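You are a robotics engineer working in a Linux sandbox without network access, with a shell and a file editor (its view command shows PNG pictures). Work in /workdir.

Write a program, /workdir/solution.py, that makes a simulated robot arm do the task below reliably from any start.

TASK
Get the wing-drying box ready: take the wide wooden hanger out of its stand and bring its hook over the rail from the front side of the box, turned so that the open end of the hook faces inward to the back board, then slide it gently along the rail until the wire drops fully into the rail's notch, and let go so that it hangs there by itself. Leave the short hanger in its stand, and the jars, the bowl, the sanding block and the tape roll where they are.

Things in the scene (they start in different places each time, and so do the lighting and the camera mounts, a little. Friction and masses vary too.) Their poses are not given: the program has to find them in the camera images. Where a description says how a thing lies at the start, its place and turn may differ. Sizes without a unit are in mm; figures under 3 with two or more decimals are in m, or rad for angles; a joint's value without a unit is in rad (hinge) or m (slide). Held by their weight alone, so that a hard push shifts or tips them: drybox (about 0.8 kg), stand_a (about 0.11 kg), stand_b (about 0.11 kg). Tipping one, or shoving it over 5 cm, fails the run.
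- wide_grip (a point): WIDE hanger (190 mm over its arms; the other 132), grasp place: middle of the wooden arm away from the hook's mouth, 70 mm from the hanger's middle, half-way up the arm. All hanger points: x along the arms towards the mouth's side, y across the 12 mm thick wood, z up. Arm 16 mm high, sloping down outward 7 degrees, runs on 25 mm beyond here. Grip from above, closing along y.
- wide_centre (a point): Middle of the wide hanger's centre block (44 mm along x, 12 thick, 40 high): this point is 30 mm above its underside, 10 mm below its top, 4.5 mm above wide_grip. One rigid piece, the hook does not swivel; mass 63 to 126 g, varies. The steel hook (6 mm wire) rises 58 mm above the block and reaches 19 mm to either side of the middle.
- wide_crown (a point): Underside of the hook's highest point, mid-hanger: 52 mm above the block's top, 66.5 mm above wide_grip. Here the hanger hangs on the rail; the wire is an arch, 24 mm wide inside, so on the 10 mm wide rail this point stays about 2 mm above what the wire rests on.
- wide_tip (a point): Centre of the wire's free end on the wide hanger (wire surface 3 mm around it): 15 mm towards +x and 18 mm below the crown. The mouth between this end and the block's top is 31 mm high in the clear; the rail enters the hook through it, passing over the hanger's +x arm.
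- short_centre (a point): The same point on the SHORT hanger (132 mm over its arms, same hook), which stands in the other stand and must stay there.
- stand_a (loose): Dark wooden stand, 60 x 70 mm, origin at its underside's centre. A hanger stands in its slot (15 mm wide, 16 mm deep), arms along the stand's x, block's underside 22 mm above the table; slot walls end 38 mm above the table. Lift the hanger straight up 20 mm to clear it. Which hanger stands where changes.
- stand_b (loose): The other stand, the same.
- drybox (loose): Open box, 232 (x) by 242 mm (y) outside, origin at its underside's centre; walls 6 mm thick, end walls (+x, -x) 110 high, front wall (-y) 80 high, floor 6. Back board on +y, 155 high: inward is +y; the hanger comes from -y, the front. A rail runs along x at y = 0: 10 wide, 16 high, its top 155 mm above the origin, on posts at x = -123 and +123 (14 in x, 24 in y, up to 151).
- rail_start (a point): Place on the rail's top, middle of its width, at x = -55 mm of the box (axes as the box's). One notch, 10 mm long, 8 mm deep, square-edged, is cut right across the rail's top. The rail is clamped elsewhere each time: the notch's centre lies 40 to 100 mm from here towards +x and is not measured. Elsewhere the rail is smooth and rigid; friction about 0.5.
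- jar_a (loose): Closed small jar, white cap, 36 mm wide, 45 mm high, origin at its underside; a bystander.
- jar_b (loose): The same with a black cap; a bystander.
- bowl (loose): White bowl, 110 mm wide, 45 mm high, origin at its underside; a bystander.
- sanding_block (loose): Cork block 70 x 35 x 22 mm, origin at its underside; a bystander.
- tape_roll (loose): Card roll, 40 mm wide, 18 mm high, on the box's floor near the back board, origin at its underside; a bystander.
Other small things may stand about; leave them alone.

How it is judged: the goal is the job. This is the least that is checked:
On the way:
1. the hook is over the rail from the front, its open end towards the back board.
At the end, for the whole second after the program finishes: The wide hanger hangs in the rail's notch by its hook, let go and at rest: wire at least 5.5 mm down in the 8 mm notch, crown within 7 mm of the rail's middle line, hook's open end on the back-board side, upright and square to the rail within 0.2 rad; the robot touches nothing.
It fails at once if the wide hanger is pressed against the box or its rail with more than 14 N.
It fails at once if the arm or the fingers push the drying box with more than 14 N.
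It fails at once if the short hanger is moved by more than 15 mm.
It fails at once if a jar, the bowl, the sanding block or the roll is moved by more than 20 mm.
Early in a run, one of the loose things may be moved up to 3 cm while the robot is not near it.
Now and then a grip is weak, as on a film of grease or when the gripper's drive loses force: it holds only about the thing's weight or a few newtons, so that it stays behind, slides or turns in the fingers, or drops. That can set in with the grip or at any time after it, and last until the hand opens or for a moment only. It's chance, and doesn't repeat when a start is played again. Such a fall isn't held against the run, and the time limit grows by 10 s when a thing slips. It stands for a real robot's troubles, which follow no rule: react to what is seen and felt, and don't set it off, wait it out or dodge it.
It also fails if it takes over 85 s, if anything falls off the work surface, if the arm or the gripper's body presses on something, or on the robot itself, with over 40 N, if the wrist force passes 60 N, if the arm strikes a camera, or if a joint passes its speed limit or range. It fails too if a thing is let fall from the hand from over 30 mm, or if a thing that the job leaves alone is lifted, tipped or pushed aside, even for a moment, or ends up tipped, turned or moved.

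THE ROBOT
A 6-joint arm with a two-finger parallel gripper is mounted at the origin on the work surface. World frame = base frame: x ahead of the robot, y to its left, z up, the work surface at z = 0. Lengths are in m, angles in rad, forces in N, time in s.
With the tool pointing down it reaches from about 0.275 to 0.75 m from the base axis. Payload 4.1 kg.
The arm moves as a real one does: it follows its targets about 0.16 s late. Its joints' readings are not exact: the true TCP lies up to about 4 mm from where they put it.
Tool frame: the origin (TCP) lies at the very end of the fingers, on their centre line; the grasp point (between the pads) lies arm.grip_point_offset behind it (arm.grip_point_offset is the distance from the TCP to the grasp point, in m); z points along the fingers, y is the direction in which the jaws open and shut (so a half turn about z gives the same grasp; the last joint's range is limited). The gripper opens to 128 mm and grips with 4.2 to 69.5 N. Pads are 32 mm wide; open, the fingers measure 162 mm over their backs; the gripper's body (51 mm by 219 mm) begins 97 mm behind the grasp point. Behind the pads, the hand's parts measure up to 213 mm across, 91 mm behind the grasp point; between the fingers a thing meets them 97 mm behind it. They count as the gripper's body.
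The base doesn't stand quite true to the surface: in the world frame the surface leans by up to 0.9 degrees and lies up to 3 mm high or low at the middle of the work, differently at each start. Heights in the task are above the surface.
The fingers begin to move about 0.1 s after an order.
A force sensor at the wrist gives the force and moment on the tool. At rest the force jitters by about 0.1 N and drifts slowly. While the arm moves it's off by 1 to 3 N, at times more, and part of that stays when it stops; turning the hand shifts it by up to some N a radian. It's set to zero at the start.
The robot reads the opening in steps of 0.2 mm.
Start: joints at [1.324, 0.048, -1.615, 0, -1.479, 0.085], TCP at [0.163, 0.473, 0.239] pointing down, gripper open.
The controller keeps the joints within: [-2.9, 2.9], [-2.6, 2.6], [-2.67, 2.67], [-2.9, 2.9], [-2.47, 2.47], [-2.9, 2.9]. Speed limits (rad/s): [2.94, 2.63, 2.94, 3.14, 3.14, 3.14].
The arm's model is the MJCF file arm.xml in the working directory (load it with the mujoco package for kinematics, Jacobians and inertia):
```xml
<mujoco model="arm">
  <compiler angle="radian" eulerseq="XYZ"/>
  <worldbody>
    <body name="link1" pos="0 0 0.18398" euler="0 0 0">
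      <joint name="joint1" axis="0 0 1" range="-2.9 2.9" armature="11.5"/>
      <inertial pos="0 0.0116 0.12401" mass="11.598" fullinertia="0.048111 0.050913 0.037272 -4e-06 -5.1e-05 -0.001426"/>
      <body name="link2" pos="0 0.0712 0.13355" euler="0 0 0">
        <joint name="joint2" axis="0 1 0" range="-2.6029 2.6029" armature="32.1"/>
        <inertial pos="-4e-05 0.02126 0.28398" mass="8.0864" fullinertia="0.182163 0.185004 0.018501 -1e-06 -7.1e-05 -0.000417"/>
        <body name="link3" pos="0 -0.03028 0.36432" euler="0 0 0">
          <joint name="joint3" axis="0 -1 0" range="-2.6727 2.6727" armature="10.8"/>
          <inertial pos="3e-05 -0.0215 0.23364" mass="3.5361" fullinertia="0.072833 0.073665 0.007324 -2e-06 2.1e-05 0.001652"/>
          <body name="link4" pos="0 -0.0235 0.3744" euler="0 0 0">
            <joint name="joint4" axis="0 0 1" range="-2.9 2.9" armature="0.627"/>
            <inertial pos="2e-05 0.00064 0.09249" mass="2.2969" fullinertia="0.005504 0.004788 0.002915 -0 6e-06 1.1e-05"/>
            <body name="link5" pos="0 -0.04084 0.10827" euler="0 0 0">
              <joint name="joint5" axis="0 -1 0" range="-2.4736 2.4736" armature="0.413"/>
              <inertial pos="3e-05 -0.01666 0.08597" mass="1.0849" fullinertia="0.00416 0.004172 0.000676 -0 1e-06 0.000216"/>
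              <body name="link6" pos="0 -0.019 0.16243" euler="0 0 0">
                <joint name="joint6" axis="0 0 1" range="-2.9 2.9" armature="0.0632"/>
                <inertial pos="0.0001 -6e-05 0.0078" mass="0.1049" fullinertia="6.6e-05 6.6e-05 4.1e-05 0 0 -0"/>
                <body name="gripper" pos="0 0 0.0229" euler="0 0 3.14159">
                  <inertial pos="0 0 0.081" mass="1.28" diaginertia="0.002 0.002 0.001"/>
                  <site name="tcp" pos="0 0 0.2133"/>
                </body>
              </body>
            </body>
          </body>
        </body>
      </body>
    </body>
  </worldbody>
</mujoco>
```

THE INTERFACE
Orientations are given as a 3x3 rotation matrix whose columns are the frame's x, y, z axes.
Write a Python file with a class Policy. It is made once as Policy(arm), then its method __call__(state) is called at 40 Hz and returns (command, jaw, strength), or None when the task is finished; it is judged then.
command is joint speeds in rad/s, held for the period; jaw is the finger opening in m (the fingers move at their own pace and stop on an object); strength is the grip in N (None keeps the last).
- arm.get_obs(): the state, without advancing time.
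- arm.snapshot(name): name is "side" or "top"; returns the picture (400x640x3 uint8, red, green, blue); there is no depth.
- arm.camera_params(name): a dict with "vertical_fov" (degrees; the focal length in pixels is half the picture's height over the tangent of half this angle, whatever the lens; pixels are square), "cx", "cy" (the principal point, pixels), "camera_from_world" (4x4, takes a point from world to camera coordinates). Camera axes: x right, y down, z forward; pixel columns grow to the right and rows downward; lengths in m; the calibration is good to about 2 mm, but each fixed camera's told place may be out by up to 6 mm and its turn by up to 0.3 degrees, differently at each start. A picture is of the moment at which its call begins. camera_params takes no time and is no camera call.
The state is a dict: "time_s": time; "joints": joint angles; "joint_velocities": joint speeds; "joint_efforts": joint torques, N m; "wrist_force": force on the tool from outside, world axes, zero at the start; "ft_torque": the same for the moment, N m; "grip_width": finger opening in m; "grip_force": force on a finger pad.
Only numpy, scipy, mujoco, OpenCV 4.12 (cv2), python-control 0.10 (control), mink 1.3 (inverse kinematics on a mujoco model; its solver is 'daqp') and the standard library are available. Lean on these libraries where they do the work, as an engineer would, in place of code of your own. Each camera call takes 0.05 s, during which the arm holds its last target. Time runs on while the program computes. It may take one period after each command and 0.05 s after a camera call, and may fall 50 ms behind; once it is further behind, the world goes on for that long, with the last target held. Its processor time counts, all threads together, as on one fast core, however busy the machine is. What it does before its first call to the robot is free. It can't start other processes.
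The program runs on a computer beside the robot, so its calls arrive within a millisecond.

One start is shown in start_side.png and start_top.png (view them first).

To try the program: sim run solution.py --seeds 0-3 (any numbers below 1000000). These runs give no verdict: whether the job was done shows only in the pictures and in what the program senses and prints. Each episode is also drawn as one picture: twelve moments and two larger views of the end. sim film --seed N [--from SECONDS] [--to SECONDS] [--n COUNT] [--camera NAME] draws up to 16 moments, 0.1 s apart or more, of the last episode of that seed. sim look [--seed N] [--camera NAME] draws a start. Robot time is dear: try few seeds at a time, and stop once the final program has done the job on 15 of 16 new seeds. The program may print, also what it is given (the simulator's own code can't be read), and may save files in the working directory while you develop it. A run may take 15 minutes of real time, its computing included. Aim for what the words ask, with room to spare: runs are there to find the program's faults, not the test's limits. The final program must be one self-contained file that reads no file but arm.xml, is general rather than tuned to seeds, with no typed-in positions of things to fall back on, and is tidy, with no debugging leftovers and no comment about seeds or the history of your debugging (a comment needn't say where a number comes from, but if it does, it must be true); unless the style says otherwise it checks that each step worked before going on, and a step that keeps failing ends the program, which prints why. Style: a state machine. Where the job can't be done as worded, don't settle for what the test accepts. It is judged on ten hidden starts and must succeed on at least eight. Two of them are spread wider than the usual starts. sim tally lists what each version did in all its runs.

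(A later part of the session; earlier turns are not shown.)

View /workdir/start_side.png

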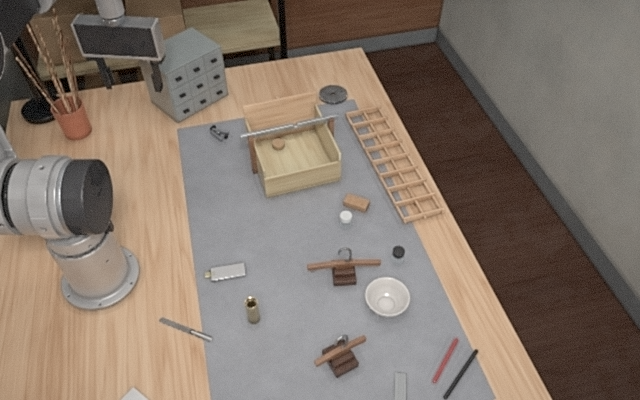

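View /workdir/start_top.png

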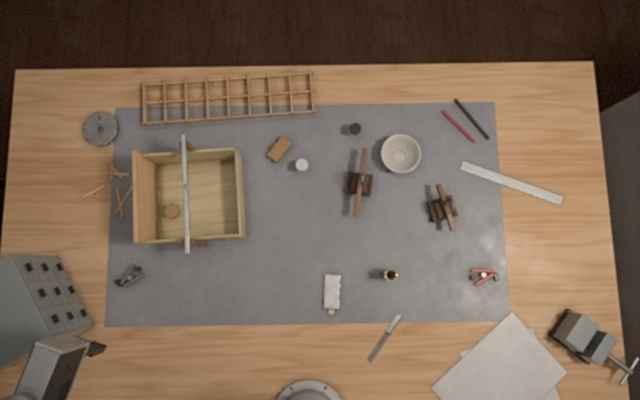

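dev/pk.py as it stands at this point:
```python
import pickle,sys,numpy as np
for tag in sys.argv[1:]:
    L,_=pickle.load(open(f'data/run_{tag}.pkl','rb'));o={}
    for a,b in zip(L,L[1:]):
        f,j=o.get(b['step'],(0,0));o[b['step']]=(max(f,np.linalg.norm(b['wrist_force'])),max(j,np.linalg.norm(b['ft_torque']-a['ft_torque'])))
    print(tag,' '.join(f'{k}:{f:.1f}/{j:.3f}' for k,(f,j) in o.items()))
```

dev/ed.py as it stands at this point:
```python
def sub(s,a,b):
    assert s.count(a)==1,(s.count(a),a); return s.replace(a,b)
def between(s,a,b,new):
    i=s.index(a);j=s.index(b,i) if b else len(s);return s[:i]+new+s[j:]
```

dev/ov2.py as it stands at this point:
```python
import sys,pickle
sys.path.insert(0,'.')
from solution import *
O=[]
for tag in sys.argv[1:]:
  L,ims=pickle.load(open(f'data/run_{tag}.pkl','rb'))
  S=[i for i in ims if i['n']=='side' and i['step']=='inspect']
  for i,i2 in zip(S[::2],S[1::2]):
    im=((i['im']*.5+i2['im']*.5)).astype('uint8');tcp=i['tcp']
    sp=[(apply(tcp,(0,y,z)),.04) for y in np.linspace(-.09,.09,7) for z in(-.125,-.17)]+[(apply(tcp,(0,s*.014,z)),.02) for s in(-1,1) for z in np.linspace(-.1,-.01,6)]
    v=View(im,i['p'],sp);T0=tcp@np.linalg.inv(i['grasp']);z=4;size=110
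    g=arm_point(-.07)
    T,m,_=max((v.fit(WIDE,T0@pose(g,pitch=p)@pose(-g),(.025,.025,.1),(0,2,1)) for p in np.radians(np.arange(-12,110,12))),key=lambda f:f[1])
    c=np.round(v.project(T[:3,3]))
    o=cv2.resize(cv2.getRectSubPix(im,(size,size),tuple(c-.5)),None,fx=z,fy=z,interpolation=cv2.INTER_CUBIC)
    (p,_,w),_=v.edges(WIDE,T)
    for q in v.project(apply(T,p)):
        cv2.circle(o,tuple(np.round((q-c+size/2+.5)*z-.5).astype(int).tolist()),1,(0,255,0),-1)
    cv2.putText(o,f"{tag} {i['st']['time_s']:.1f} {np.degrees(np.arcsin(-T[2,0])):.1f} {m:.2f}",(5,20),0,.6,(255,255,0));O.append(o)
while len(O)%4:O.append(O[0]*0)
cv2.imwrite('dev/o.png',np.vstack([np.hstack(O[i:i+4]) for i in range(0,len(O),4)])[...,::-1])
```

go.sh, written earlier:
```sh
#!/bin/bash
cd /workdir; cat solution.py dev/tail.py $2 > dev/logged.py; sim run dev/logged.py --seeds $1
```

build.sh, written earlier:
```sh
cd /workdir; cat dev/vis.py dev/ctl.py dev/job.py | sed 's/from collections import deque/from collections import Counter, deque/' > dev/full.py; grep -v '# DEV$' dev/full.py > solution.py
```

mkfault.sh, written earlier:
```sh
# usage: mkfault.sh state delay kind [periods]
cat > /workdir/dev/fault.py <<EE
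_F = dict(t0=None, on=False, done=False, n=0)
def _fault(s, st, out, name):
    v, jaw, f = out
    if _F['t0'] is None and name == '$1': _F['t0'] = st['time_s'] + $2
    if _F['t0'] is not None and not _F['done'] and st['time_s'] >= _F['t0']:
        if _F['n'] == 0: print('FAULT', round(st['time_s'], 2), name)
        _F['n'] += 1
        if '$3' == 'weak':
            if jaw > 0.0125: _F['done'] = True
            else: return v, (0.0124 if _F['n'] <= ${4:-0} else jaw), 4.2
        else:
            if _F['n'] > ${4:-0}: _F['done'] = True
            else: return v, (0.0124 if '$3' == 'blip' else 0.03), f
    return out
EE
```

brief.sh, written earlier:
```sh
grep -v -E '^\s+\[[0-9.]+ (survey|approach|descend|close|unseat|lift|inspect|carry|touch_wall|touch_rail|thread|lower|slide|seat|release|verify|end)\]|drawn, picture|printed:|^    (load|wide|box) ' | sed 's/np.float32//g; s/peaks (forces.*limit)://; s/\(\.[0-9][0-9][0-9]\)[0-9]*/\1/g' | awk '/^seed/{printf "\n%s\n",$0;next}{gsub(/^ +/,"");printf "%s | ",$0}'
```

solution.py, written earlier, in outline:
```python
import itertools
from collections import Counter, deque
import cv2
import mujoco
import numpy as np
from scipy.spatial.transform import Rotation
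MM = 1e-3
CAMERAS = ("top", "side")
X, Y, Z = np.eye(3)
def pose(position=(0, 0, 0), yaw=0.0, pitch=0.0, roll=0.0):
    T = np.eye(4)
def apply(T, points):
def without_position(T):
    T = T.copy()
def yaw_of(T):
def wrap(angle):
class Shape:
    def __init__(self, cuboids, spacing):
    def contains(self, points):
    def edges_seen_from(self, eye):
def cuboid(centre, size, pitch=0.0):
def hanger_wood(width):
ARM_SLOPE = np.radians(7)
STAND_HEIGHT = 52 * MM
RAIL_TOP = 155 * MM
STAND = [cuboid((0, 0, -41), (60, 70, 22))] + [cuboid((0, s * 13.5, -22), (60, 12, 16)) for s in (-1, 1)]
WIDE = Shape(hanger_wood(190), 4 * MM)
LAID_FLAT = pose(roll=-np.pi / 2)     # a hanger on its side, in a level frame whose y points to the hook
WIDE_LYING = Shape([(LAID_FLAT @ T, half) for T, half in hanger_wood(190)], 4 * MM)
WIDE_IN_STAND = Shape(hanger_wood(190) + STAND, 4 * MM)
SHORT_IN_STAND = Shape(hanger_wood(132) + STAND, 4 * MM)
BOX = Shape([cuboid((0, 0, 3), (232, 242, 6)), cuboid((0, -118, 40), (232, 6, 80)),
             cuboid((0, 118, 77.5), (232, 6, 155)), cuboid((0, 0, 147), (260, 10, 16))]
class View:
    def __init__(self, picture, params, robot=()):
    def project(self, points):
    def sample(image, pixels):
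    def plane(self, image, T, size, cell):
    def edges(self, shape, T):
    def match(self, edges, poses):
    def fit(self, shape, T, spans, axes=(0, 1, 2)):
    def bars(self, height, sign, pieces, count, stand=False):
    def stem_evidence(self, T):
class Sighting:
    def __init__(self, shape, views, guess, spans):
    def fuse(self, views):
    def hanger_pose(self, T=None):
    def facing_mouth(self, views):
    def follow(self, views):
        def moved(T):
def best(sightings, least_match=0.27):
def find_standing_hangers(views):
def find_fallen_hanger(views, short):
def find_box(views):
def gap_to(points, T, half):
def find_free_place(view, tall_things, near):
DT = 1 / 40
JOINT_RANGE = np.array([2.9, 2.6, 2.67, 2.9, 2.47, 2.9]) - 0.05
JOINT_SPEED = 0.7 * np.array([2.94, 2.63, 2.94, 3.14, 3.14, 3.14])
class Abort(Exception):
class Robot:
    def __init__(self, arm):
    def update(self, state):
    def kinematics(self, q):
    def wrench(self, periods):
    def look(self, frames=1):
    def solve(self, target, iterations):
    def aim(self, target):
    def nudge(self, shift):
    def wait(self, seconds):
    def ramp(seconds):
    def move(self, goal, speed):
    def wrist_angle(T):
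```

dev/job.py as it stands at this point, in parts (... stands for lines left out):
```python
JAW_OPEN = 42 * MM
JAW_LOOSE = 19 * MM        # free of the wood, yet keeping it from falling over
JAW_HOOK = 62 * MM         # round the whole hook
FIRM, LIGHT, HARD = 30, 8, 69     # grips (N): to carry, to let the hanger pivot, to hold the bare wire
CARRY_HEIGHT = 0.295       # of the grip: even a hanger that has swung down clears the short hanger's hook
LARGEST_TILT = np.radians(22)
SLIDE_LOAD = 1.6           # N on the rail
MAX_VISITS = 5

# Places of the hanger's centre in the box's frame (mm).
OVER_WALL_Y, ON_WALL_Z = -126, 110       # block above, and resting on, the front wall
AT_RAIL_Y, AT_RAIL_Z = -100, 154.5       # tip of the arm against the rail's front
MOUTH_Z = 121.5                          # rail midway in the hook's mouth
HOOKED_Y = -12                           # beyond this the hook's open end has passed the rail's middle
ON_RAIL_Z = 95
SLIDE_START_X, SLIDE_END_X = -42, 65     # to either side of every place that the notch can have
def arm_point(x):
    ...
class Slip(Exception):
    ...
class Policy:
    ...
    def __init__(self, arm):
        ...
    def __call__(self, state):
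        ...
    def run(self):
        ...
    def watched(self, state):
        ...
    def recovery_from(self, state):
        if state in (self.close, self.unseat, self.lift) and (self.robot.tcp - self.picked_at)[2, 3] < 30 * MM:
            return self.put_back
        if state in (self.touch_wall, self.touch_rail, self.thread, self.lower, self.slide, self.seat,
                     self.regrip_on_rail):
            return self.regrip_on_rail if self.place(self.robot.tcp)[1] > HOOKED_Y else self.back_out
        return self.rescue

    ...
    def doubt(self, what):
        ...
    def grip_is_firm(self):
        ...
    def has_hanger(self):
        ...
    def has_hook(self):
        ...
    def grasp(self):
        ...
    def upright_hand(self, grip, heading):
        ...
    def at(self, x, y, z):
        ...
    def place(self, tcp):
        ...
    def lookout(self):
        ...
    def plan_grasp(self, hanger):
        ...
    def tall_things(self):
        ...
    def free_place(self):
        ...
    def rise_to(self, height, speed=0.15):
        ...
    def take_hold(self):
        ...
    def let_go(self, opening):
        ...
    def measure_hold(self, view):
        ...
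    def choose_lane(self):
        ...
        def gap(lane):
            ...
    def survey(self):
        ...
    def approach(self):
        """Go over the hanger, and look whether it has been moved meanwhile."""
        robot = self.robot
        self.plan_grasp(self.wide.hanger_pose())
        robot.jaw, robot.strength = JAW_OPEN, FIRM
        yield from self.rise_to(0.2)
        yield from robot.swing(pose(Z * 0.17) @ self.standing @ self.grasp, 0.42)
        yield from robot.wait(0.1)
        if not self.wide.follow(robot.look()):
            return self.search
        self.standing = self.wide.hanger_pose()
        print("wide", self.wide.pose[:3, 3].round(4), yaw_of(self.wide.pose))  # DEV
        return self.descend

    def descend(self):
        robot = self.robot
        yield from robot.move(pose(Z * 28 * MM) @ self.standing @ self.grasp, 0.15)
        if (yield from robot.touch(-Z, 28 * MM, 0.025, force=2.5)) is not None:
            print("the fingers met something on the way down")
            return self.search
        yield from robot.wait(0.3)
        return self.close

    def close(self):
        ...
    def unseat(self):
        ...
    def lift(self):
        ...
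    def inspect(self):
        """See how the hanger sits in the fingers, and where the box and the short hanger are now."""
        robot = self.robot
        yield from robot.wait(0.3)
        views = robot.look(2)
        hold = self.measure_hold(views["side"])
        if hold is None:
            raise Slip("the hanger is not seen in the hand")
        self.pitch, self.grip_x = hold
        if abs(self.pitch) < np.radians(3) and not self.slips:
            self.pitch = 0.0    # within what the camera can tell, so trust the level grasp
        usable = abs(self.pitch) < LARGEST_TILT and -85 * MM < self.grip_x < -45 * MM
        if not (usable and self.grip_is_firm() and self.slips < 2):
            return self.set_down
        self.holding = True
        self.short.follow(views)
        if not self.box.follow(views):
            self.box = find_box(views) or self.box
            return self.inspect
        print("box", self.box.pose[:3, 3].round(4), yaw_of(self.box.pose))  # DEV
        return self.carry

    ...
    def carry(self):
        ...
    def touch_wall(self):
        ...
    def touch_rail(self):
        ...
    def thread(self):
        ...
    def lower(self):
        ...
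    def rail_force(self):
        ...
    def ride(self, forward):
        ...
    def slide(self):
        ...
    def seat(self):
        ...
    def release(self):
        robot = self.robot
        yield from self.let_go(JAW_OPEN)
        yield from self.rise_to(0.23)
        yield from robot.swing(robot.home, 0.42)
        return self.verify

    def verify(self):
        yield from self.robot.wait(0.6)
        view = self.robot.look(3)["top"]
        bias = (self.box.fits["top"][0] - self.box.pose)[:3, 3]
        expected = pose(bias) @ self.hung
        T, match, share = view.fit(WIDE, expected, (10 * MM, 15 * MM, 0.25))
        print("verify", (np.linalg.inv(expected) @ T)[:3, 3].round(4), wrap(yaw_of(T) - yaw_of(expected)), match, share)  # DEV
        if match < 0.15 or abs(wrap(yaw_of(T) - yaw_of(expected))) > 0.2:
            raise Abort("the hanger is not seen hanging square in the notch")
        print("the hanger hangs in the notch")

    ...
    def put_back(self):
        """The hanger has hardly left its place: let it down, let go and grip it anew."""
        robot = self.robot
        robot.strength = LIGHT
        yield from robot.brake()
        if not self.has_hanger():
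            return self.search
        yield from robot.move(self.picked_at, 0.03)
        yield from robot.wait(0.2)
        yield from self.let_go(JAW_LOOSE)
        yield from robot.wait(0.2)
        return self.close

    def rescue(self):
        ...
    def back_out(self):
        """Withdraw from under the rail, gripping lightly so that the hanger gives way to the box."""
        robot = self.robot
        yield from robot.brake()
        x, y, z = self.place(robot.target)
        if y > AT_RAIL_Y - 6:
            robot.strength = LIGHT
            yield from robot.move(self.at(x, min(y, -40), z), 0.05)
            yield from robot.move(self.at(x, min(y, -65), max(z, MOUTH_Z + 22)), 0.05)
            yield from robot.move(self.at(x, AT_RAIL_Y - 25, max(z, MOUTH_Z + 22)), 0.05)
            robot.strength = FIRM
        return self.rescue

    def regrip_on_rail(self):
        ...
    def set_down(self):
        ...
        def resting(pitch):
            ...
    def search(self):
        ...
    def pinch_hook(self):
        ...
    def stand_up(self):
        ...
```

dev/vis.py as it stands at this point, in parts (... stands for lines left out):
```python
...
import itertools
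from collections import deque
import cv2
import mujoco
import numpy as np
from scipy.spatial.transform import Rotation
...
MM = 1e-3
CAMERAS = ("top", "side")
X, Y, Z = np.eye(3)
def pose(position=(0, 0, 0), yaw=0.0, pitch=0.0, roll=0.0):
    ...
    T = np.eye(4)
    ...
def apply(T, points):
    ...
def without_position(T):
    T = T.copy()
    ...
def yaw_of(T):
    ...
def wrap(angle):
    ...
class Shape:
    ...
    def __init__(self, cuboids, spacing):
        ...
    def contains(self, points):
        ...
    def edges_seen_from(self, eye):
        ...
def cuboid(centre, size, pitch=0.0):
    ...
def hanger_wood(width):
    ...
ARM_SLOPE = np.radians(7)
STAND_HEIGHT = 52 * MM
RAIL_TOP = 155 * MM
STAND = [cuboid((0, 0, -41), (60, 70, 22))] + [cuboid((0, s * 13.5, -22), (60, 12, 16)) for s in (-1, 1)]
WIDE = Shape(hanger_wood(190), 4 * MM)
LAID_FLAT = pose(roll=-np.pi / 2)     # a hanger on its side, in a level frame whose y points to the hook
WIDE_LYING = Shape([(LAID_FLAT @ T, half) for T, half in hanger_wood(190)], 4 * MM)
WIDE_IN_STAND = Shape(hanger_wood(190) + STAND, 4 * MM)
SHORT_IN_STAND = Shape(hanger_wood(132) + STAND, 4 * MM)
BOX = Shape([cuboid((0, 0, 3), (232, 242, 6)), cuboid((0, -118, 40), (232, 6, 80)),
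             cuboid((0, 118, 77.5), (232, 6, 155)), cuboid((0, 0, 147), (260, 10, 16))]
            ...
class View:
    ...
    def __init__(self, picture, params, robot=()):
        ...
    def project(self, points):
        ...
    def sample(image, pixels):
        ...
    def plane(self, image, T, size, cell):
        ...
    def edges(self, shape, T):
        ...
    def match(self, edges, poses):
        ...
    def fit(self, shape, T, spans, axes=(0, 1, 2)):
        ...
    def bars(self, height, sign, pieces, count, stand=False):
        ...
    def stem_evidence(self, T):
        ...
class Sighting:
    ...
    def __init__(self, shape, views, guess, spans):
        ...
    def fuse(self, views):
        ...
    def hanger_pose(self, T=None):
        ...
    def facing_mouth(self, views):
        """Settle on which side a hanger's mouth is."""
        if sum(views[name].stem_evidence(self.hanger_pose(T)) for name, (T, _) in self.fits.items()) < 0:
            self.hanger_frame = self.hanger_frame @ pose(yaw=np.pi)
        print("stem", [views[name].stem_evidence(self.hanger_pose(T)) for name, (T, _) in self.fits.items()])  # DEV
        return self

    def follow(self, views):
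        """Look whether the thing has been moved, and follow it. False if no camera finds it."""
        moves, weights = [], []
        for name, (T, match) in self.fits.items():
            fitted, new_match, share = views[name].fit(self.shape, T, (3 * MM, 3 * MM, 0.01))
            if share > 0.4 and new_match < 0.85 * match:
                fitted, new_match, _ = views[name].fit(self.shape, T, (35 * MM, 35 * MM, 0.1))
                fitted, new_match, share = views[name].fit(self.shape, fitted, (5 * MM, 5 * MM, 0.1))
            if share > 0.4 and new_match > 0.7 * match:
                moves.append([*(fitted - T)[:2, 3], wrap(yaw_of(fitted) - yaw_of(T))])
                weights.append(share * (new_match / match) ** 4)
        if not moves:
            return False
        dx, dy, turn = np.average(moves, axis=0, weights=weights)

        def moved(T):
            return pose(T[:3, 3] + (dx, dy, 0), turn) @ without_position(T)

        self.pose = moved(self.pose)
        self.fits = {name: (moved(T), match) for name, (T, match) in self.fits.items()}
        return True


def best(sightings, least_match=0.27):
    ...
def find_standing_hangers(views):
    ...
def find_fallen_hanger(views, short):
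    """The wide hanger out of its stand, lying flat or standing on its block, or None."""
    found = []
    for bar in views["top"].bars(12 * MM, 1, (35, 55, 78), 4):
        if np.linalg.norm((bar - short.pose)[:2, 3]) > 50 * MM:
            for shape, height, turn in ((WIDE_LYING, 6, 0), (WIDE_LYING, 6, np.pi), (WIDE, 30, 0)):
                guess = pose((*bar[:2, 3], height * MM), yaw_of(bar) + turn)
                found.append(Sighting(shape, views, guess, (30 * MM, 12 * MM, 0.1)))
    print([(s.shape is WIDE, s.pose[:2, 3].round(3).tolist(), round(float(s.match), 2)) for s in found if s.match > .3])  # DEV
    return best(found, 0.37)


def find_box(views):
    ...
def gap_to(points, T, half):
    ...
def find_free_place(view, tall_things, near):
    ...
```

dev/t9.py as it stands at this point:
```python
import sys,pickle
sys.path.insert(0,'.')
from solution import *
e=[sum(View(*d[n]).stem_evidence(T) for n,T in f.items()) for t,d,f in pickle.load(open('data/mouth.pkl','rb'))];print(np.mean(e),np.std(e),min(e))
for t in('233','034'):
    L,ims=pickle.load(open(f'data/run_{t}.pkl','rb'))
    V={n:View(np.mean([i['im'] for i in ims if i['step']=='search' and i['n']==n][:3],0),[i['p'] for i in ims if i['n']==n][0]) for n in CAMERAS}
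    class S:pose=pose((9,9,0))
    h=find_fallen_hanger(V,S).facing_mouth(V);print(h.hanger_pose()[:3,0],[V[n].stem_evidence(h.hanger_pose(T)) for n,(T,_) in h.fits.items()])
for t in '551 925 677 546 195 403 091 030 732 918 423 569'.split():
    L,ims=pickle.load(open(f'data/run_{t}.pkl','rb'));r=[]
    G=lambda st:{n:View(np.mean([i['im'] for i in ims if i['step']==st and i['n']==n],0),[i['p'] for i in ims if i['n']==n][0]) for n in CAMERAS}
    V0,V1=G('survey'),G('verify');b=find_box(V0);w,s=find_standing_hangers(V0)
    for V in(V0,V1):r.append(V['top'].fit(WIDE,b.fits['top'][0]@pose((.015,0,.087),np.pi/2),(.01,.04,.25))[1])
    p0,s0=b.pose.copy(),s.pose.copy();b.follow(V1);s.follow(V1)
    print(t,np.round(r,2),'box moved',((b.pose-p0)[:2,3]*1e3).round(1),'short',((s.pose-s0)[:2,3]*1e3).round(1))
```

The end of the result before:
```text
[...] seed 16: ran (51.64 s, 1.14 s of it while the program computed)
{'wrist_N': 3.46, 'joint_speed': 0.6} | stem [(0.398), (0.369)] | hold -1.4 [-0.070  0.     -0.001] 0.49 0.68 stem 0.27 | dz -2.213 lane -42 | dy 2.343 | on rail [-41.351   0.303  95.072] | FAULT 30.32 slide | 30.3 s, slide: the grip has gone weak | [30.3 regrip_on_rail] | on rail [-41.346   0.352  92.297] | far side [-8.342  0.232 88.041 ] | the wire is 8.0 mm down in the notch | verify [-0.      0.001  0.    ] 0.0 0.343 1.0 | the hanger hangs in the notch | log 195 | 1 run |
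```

```bash
cd /workdir; python dev/pk.py 318; python - <<'E'
import sys;sys.path.insert(0,'dev')
from ed import *
t=open('dev/tail.py').read()
t=sub(t,'''        try: out''','''        if globals().get('_GREASE') and _F['n'] and s.robot.jaw < 0.0125 and st['grip_width'] > 0.009 and not _F.get('over'):
            st = dict(st, grip_force=float(s.robot.strength))
        elif globals().get('_GREASE') and _F['n']: _F['over'] = True
        try: out''')
open('dev/tail.py','w').write(t)
j=open('dev/job.py').read()
j=sub(j,'''        if match < 0.15 or abs(wrap(yaw_of(T) - yaw_of(expected))) > 0.2:''','''        empty_match = self.table_view.match(view.edges(WIDE, T)[0], T[None])[0]
        print("gain", match - empty_match)  # DEV
        if match < empty_match + 0.08 or abs(wrap(yaw_of(T) - yaw_of(expected))) > 0.2:''')
open('dev/job.py','w').write(j)
E
g(){ sh dev/mkfault.sh $2 $3 $4 $5; [ -n "$6" ] && echo "_GREASE=1" >> dev/fault.py; dev/go.sh $1 dev/fault.py | sh dev/brief.sh; }
g 22 lift 0.5 weak 0 g; g 19 thread 1.6 weak 0; g 14 touch_wall 2.5 weak 0 g; g 16 slide 1.0 weak 0 g; g 22 close 0.9 weak 0 g
```

```text
318 approach:3.7/0.030 descend:1.8/0.025 close:1.8/0.395 unseat:2.1/0.106 lift:2.8/0.056 inspect:1.5/0.086 carry:3.0/0.071 rescue:2.4/0.317 set_down:9.2/0.140 touch_wall:2.4/0.070 touch_rail:4.5/0.447 thread:2.4/0.212 lower:2.1/0.084 slide:1.9/0.099 seat:2.6/0.146 release:3.6/0.154 verify:0.5/0.024 end:0.2/0.027

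seed 22: ran (42.68 s, 1.15 s of it while the program computed)
{'wrist_N': 2.38, 'joint_speed': 0.6} | stem [(0.161), (0.310)] | FAULT 9.88 lift | hold 1.5 [-0.068   0.     -0.005] 0.47 0.76 stem 0.34 | dz 0.750 lane -42 | dy -1.149 | on rail [-4.179e+01  7.696e-03  9.395e+01] | far side [-7.260 -0.237  89.199] | the wire is 8.0 mm down in the notch | verify [-0.000  0.003  0.    ] -0.021 0.353 1.0 | gain 0.328 | the hanger hangs in the notch | log 423 | 1 run | 
seed 19: ran (71.73 s, 1.57 s of it while the program computed)
{'wrist_N': 5.07, 'joint_speed': 0.6} | stem [(0.300), (0.199)] | hold -0.1 [-0.066 -0.     -0.010] 0.46 0.73 stem 0.21 | dz 1.881 lane -42 | dy -11.212 | FAULT 23.05 thread | 23.1 s, thread: the grip has gone weak | [23.1 back_out] | [24.7 rescue] | hold 13.2 [-0.064 -0.     -0.007] 0.47 0.71 stem 0.19 | [29.2 set_down] | hold 0.2 [-0.071 -0.     -0.010] 0.46 0.74 stem 0.11 | dz 2.899 lane -42 | dy -11.268 | on rail [-41.413   0.517   96.729] | far side [ 4.872  1.354 92.252] | the wire is 7.9 mm down in the notch | verify [ 0.011 -0.000  0.    ] -0.008 0.288 1.0 | gain 0.255 | the hanger hangs in the notch | log 030 | 1 run | 
seed 14: ran (71.24 s, 1.87 s of it while the program computed)
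{'wrist_N': 3.42, 'joint_speed': 0.58} | stem [(0.371), (0.333)] | hold 3.6 [-0.068 -0.     -0.010] 0.45 0.75 stem 0.16 | FAULT 16.62 touch_wall | dz 8.282 lane -42 | 21.7 s, touch_rail: the rail was not felt | [21.7 back_out] | [22.9 rescue] | hold 35.1 [-0.064 -0.     -0.008] 0.34 0.73 stem 0.41 | [26.8 set_down] | hold -0.9 [-0.074 -0.     -0.007] 0.45 0.76 stem 0.14 | dz 1.176 lane -42 | dy -2.728 | on rail [-4.185e+01 -3.250e-03  9.463e+01] | far side [19.054   0.895 90.433] | the wire is 7.9 mm down in the notch | verify [-0.000  0.000  0.    ] -0.001 0.303 1.0 | gain 0.277 | the hanger hangs in the notch | log 677 | 1 run | 
seed 16: ran (56.4 s, 1.2 s of it while the program computed)
{'wrist_N': 3.32, 'joint_speed': 0.6} | stem [(0.398), (0.369)] | 8.6 s, unseat: the grip has gone weak | [8.6 put_back] | hold -1.4 [-0.070 -0.     -0.001] 0.49 0.68 stem 0.26 | dz -2.220 lane -42 | dy 2.351 | on rail [-41.325   0.341  94.925] | FAULT 31.73 slide | far side [-8.487  0.870 91.074] | 37.4 s, seat: the wire is not fully down in the notch | [37.4 regrip_on_rail] | on rail [-29.915   0.291 100.472] | far side [-8.563  0.316  95.865] | the wire is 7.9 mm down in the notch | verify [-0.000  0.001  0.    ] 0.0 0.342 1.0 | gain 0.294 | the hanger hangs in the notch | log 195 | 1 run | 
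seed 22: ran (43.23 s, 1.15 s of it while the program computed)
{'wrist_N': 2.38, 'joint_speed': 0.6} | stem [(0.161), (0.310)] | FAULT 8.37 close | hold -1.2 [-0.068  0.     -0.005] 0.46 0.77 stem 0.22 | dz -2.642 lane -42 | dy -0.265 | on rail [-4.185e+01  5.354e-02  9.512e+01] | far side [-7.413  0.986 90.379] | the wire is 8.1 mm down in the notch | verify [-0.000  0.003  0.    ] -0.019 0.362 1.0 | gain 0.334 | the hanger hangs in the notch | log 423 | 1 run |
```

```bash
cd /workdir; python dev/ov2.py 677; python - <<'E'
import sys;sys.path.insert(0,'dev')
from ed import *
v=open('dev/vis.py').read()
v=between(v,'    def follow','        dx, dy, turn','''    def follow(self, views):
        """Look whether the thing has been moved, and follow it. False if it should be in view but isn't found."""
        moves, weights, hidden = [], [], True
        for name, (T, match) in self.fits.items():
            fitted, new_match, share = views[name].fit(self.shape, T, (3 * MM, 3 * MM, 0.01))
            if share < 0.4:
                continue
            hidden = False
            if new_match < 0.9 * match:
                fitted, _, _ = views[name].fit(self.shape, T, (35 * MM, 35 * MM, 0.1))
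                fitted, new_match, share = views[name].fit(self.shape, fitted, (5 * MM, 5 * MM, 0.1))
            if new_match > 0.7 * match:
                moves.append([*(fitted - T)[:2, 3], wrap(yaw_of(fitted) - yaw_of(T))])
                weights.append(share * (new_match / match) ** 8)
        if not moves:
            return hidden
''')
open('dev/vis.py','w').write(v)
j=open('dev/job.py').read()
j=between(j,'        """Go over the hanger','        if (yield from robot.touch(-Z, 28','''        """Go over the hanger, looking from high and from low whether it has been moved meanwhile."""
        robot = self.robot
        self.plan_grasp(self.wide.hanger_pose())
        robot.jaw, robot.strength = JAW_OPEN, FIRM
        yield from self.rise_to(0.2)
        for height, speed in ((0.17, 0.42), (0.05, 0.15)):
            yield from robot.swing(pose(Z * height) @ self.standing @ self.grasp, speed)
            yield from robot.wait(0.15)
            if not self.wide.follow(robot.look()):
                return self.search
            print("moved", (self.wide.hanger_pose() - self.standing)[:2, 3].round(4))  # DEV
            self.standing = self.wide.hanger_pose()
        return self.descend

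    def descend(self):
        robot = self.robot
        yield from robot.move(pose(Z * 28 * MM) @ self.standing @ self.grasp, 0.1)
''')
j=between(j,'        if y > AT_RAIL_Y - 6:','        return self.rescue','''        robot.strength = LIGHT
        if y > AT_RAIL_Y - 6:
            yield from robot.move(self.at(x, min(y, -40), z), 0.05)
            z = max(z, MOUTH_Z + 22)
            yield from robot.move(self.at(x, min(y, -65), z), 0.05)
        yield from robot.move(self.at(x, OVER_WALL_Y, z), 0.05)
        robot.strength = FIRM
''')
j=sub(j,'''        if not self.box.follow(views):
''','''        was = self.box.pose  # DEV
        if not self.box.follow(views):
''')
j=sub(j,'print("box", self.box.pose[:3, 3].round(4), yaw_of(self.box.pose))','print("boxmoved", (self.box.pose - was)[:2, 3].round(4))')
open('dev/job.py','w').write(j)
E
cat > dev/fault.py <<'E'
_F = dict(t0=None, n=0, drop=0)
def _fault(s, st, out, name):
    v, jaw, f = out
    if _F['t0'] is None and name == 'carry': _F['t0'] = st['time_s'] + 0.5
    if _F['t0'] is not None and st['time_s'] >= _F['t0'] and _F['drop'] < 20:
        _F['n'] += 1
        if _F['drop'] or (name == 'set_down' and s.robot.tcp[2, 3] < 0.13 and _F['n'] > 100):
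            _F['drop'] += 1
            import numpy as np
            v = v.copy()
            return v, 0.1, f
        return v, (0.0124 if _F['n'] <= 3 else jaw), 4.2
    return out
E
dev/go.sh 2,12 dev/fault.py | sh dev/brief.sh
```

View /workdir/dev/o.png

```text

seed 2: ran (70.28 s, 1.95 s of it while the program computed)
{'wrist_N': 8.38, 'joint_speed': 0.59} | stem [(0.173), (0.506)] | moved [-0.000  0.000] | moved [ 0.000 -0.000] | hold 0.4 [-0.069 -0.     -0.008] 0.55 0.76 stem 0.49 | boxmoved [-0.     -0.000] | 13.1 s, carry: the grip has gone weak | [13.1 rescue] | hold 88.6 [-0.078  0.      0.012] 0.68 0.49 stem 0.05 | [14.0 set_down] | hold 1.7 [-0.042 -0.     -0.009] 0.43 0.76 stem 0.0 | [27.9 set_down] | hold 0.6 [-0.066  0.     -0.008] 0.55 0.76 stem 0.6 | boxmoved [-0.     -0.000] | dz 4.422 lane -42 | dy -14.106 | on rail [-41.376   0.297  97.028] | far side [-1.539  1.487 92.355] | the wire is 8.0 mm down in the notch | verify [-0.001 -0.005  0.    ] -0.026 0.473 1.0 | gain 0.444 | the hanger hangs in the notch | log 318 | 
seed 12: ran (63.86 s, 1.63 s of it while the program computed)
{'wrist_N': 15.3, 'joint_speed': 0.59} | stem [(0.258), (0.331)] | moved [0.000 0.000] | moved [-0.000 -0.001] | hold 0.7 [-0.068  0.     -0.015] 0.47 0.78 stem 0.33 | boxmoved [-0.000  0.000] | 12.9 s, carry: the grip has gone weak | [12.9 rescue] | hold 70.8 [-0.061  -0.     -0.007] 0.41 0.63 stem 0.11 | [13.7 set_down] | hold 0.1 [-0.056 -0.     -0.015] 0.43 0.78 stem 0.5 | boxmoved [0.000 0.000] | dz -3.876 lane -42 | dy -1.212 | on rail [-41.303   0.363  94.619] | far side [44.641  0.917 90.880] | the wire is 7.8 mm down in the notch | verify [0.003  0.004 0.    ] -0.008 0.433 1.0 | gain 0.398 | the hanger hangs in the notch | log 551 | 2 run |
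```

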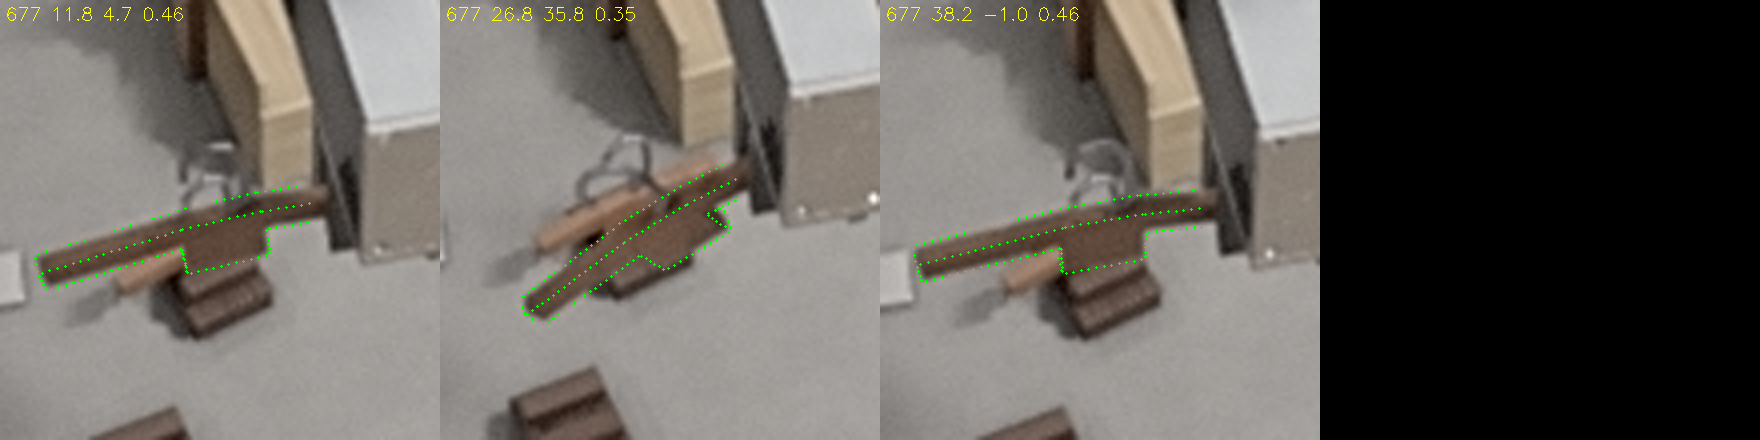

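```bash
cd /workdir; cat > dev/lay.py <<'E'
_c = Policy.carry
def carry(s):
    if hasattr(s, 'laid'): return (yield from _c(s))
    s.laid = True; r = s.robot; s.holding = s.in_free_air = False
    spot = s.free_place(); sign = 1 if int(abs(s.box.pose[0, 3]) * 100) % 2 else -1
    print('LAY', spot[:2, 3], sign)
    T = spot @ pose(Z * .045, roll=sign * .6) @ s.grasp
    yield from r.swing(pose(Z * .15) @ T, .4); yield from r.move(T, .15)
    yield from s.let_go(.09); yield from r.wait(.3)
    return s.search
Policy.carry = carry
E
dev/go.sh 12,20,23 dev/lay.py | tee dev/out.txt | sh dev/brief.sh
```

```text

seed 12: stopped at 16.97 s: the force at the wrist passed 60 N (16.97 s, 1.18 s of it while the program computed)
{'wrist_N': 61.17, 'joint_speed': 0.41} | stem [(0.258), (0.331)] | moved [-0.000 -0.000] | moved [-0.000 -0.001] | hold 0.6 [-0.068 -0.     -0.015] 0.47 0.78 stem 0.34 | boxmoved [-0.000  0.000] | LAY [ 0.472  -0.337] -1 | 
seed 20: stopped at 17.32 s: the force at the wrist passed 60 N (17.32 s, 1.27 s of it while the program computed)
{'wrist_N': 60.36, 'joint_speed': 0.41} | stem [(0.272), (0.234)] | moved [ 0.000 -0.    ] | moved [ 0.000 -0.000] | hold -1.0 [-0.070  0.      0.    ] 0.47 0.74 stem 0.25 | boxmoved [ 0.000 -0.000] | LAY [ 0.398 -0.364] -1 | 
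seed 23: stopped at 16.90 s: the force at the wrist passed 60 N (16.9 s, 1.33 s of it while the program computed)
{'wrist_N': 60.23, 'joint_speed': 0.49} | stem [(0.218), (0.326)] | moved [ 0.000 -0.000] | moved [ 0.000 -0.000] | hold 0.6 [-0.069 -0.     -0.003] 0.53 0.78 stem 0.34 | boxmoved [ 0.     -0.000] | LAY [ 0.546 -0.122] -1 | 3 run |
```

```bash
cd /workdir; sed -i 's/Z \* .045, roll=sign \* .6/Z * .052, roll=sign * .5/; s/s.let_go(.09)/s.let_go(.042)/; s/yield from r.wait(.3)/yield from r.move(pose(Z * .1) @ r.target, .1)/' dev/lay.py; dev/go.sh 12,23 dev/lay.py | tee dev/out.txt | sh dev/brief.sh
```

```text

seed 12: ran (71.65 s, 2.17 s of it while the program computed)
{'wrist_N': 3.16, 'joint_speed': 0.59} | stem [(0.258), (0.331)] | moved [-0.000 -0.000] | moved [ 0.000 -0.000] | hold 0.4 [-0.068 -0.     -0.015] 0.47 0.78 stem 0.29 | boxmoved [-0.000  0.000] | LAY [ 0.472  -0.337] -1 | [17.4 search] | in stand 0.265 0.445 | [(False, [0.486, -0.329], 0.39), (False, [0.49, -0.324], 0.38), (True, [0.487, -0.327], 0.5)] | stem [(0.365), (0.278)] | moved [ 0.000 -0.000] | moved [0.000 0.001 ] | hold 0.3 [-0.068 -0.     -0.015] 0.47 0.78 stem 0.3 | boxmoved [-0.000  0.000] | dz -2.729 lane -42 | dy -1.805 | on rail [-41.284   0.355  94.636] | far side [44.202  0.712 90.942] | the wire is 7.8 mm down in the notch | verify [-0.001  0.004  0.    ] -0.019 0.434 1.0 | gain 0.390 | the hanger hangs in the notch | log 551 | 
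seed 23: ran (71.54 s, 2.02 s of it while the program computed)
{'wrist_N': 3.62, 'joint_speed': 0.59} | stem [(0.218), (0.326)] | moved [ 0.000 -0.000] | moved [ 0.001  -0.000] | 8.9 s, unseat: the grip has gone weak | [8.9 put_back] | hold 0.8 [-0.069  0.     -0.003] 0.52 0.78 stem 0.35 | boxmoved [ 0.000 -0.000] | LAY [ 0.546 -0.122] -1 | [19.0 search] | in stand 0.259 0.437 | [(False, [0.826, 0.065], 0.37), (True, [0.818, 0.085], 0.36), (False, [0.554, -0.123], 0.33), (False, [0.564, -0.114], 0.37), (True, [0.557, -0.118], 0.45), (False, [0.819, 0.185], 0.34), (True, [0.811, 0.185], 0.33), (False, [0.823, 0.125], 0.36), (True, [0.815, 0.11], 0.35)] | stem [(0.057), (0.297)] | moved [-0.000  0.000] | moved [-0.000 -0.    ] | hold 0.2 [-0.067  0.     -0.003 ] 0.52 0.78 stem 0.39 | boxmoved [-0.     -0.000] | dz -1.702 lane -42 | dy 3.378 | on rail [-4.191e+01  1.397e-02  9.474e+01] | far side [36.204  1.017 90.543] | the wire is 7.9 mm down in the notch | verify [-0.000 -0.001  0.    ] -0.050 0.218 1.0 | gain 0.087 | the hanger hangs in the notch | log 569 | 2 run |
```

```bash
cd /workdir; python - <<'E'
import sys;sys.path.insert(0,'dev')
from ed import *
v=open('dev/vis.py').read()
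v=sub(v,'if np.linalg.norm((bar - short.pose)[:2, 3]) > 50 * MM:','if np.hypot(*bar[:2, 3]) < 0.76 and np.hypot(*(bar - short.pose)[:2, 3]) > 50 * MM:')
open('dev/vis.py','w').write(v)
j=open('dev/job.py').read()
j=sub(j,'empty_match + 0.08','empty_match + 0.05')
open('dev/job.py','w').write(j)
E
sed -i 's/Z \* .052, roll=sign \* .5/Z * .085, roll=sign * .95/; s/s.let_go(.042)/s.let_go(.07)/' dev/lay.py; dev/go.sh 12,23 dev/lay.py | tee dev/out.txt | sh dev/brief.sh
```

```text

seed 12: stopped at 85.00 s: out of time (85.0 s, 1.97 s of it while the program computed)
{'wrist_N': 11.44, 'joint_speed': 0.61} | stem [(0.258), (0.331)] | moved [0.000 0.000] | moved [-0.000 -0.001] | hold 0.5 [-0.068 -0.     -0.015] 0.47 0.78 stem 0.27 | boxmoved [-0.000  0.000] | LAY [ 0.472  -0.337] -1 | [18.3 search] | in stand 0.266 0.445 | [(False, [0.471, -0.336], 0.52), (True, [0.472, -0.335], 0.38)] | stem [(0.041), (0.094)] | [22.6 pinch_hook] | table 0.005 35.0 | hook 0.033 67.513 | [34.1 stand_up] | hold -0.6 [-0.073   0.     -0.013] 0.48 0.77 stem 0.26 | boxmoved [-0.000  0.000] | dz 0.147 lane -42 | dy -2.110 | on rail [-41.311    0.381  94.632] | far side [44.588  0.919 91.118] | the wire is 7.8 mm down in the notch | 
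seed 23: stopped at 85.00 s: out of time (85.0 s, 1.83 s of it while the program computed)
{'wrist_N': 14.67, 'joint_speed': 0.6} | stem [(0.218), (0.326)] | moved [ 0.000 -0.000] | moved [ 0.001  -0.000] | 8.9 s, unseat: the grip has gone weak | [8.9 put_back] | hold 0.9 [-0.069 -0.     -0.004] 0.52 0.78 stem 0.35 | boxmoved [ 0.000 -0.000] | LAY [ 0.546 -0.122] -1 | [20.0 search] | in stand 0.258 0.437 | [(False, [0.54, -0.129], 0.48), (True, [0.541, -0.13], 0.34)] | stem [(0.114), (0.028)] | [24.0 pinch_hook] | table 0.005 35.0 | hook 0.032 67.790 | [34.9 stand_up] | hold 0.2 [-0.072 -0.     -0.003] 0.53 0.78 stem 0.36 | boxmoved [-0.     -0.000] | dz -0.708 lane -42 | dy 4.913 | on rail [-4.191e+01  3.561e-02  9.475e+01] | far side [36.000  1.116 90.635] | the wire is 7.9 mm down in the notch | 2 run |
```

```bash
cd /workdir; python - <<'E'
import sys;sys.path.insert(0,'dev')
from ed import *
j=open('dev/job.py').read()
j=sub(j,'''        yield from self.rise_to(0.23)
''','''        yield from self.rise_to(0.23)
        if robot.state["time_s"] > LATEST_CHECK:
            print("let go; no time is left to check with the camera")
            return None
''')
j=sub(j,'MAX_VISITS = 5','LATEST_CHECK = 78          # s\nMAX_VISITS = 5')
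open('dev/job.py','w').write(j)
E
sh dev/build.sh; cat > dev/t10.py <<'E'
import sys,pickle,copy,time
sys.path.insert(0,'.')
from solution import *
rng=np.random.default_rng(0)
class A:
    def snapshot(s,n):return [i for i in s.I if i['n']==n][0]['im']
    def camera_params(s,n):return [i for i in s.I if i['n']==n][0]['p']
a=A();r=Robot(a)
def views(ims,st):
    I=[i for i in ims if i['step']==st];a.I=I;r.state=I[0]['st'];return r.look()
for t in '925 677 546 195 403 091 030 732 918 423 034 233 015 652 318'.split():
    L,ims=pickle.load(open(f'data/run_{t}.pkl','rb'))
    V=views(ims,'survey');w,s=find_standing_hangers(V);b=find_box(V);o=[]
    for th,st in((w,'approach'),(b,'inspect'),(s,'inspect')):
        V=views(ims,st);e=[]
        for k in range(4):
            c=copy.copy(th);an=rng.uniform(0,6.3);d=np.array([np.cos(an),np.sin(an),0])*[.03,.03,.015,.006][k];ro=rng.uniform(-.1,.1)*(k==1)
            mv=lambda T:pose(T[:3,3]+d,ro)@without_position(T)
            c.pose=mv(c.pose);c.fits={n:(mv(T),m) for n,(T,m) in c.fits.items()}
            ok=c.follow(V);e.append(round(float(np.linalg.norm((c.pose-th.pose)[:2,3])*1e3),1) if ok else None)
        o.append((e,[round(float(V[n].edges(th.shape,T)[1]),2) for n,(T,_) in th.fits.items()]))
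    print(t,*o)
E
OMP_NUM_THREADS=1 python dev/t10.py
```

```text
925 ([0.5, 0.6, 0.5, 0.5], [0.08, 0.78]) ([0.2, 0.3, 0.1, 0.3], [1.0, 0.43]) ([0.2, 0.3, 0.5, 0.3], [0.51, 1.0])
677 ([0.2, 0.2, 0.2, 0.2], [0.0, 1.0]) ([1.5, 0.2, 0.1, 0.2], [1.0, 0.59]) ([0.7, 0.6, 0.7, 0.7], [1.0, 1.0])
546 ([0.3, 0.3, 0.3, 0.4], [0.0, 1.0]) ([0.5, 0.8, 3.5, 0.7], [1.0, 0.38]) ([0.3, 0.3, 0.2, 0.1], [1.0, 0.07])
195 ([0.2, 0.1, 0.2, 0.2], [0.0, 1.0]) ([0.1, 0.3, 3.9, 0.1], [1.0, 0.46]) ([1.0, 0.8, 0.8, 0.7], [0.92, 0.39])
403 ([0.1, 0.2, 1.9, 0.1], [0.89, 0.52]) ([0.7, 0.6, 3.9, 0.6], [1.0, 0.47]) ([0.2, 0.3, 0.2, 0.2], [0.0, 1.0])
091 ([0.3, 0.3, 5.3, 0.3], [0.91, 1.0]) ([0.3, 0.2, 0.3, 0.0], [1.0, 0.42]) ([0.4, 0.4, 0.3, 0.4], [0.0, 1.0])
030 ([0.2, 0.1, 0.1, 0.2], [0.0, 1.0]) ([0.2, 0.1, 4.2, 0.1], [1.0, 0.59]) ([0.0, 0.1, 0.2, 0.1], [0.93, 1.0])
732 ([0.1, 0.8, 0.3, 0.3], [0.0, 1.0]) ([0.9, 1.0, 1.6, 0.6], [1.0, 0.56]) ([0.1, 0.4, 0.2, 0.1], [0.97, 0.67])
918 ([0.5, 0.6, 0.6, 0.5], [0.0, 1.0]) ([0.4, 0.2, 4.3, 0.5], [1.0, 0.43]) ([0.2, 0.2, 0.2, 0.3], [1.0, 0.9])
423 ([0.4, 0.2, 0.3, 0.3], [0.0, 1.0]) ([0.1, 0.1, 1.3, 3.6], [1.0, 0.63]) ([0.2, 0.2, 0.3, 0.3], [0.0, 1.0])
034 ([0.6, 30.0, 0.4, 0.3], [0.0, 0.64]) ([0.2, 0.9, 7.5, 0.6], [1.0, 0.41]) ([2.6, 2.5, 2.5, 0.1], [0.0, 1.0])
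233 ([1.0, 0.8, 0.9, 1.0], [0.03, 1.0]) ([1.2, 1.3, 1.2, 1.2], [1.0, 0.64]) ([20.2, 15.9, 9.2, 0.3], [1.0, 0.49])
015 ([0.2, 0.3, 0.4, 0.3], [0.0, 1.0]) ([1.1, 1.1, 0.9, 0.8], [1.0, 0.61]) ([0.1, 0.2, 0.2, 0.2], [0.0, 1.0])
652 ([0.2, 0.2, 0.2, 0.5], [0.0, 0.88]) ([0.5, 0.5, 0.6, 0.5], [1.0, 0.68]) ([0.6, 0.5, 0.5, 0.5], [0.0, 1.0])
318 ([0.2, 0.2, 0.3, 0.2], [0.0, 1.0]) ([0.9, 0.8, 3.7, 0.9], [1.0, 0.47]) ([0.1, 0.1, 0.1, 0.2], [0.02, 1.0])
```

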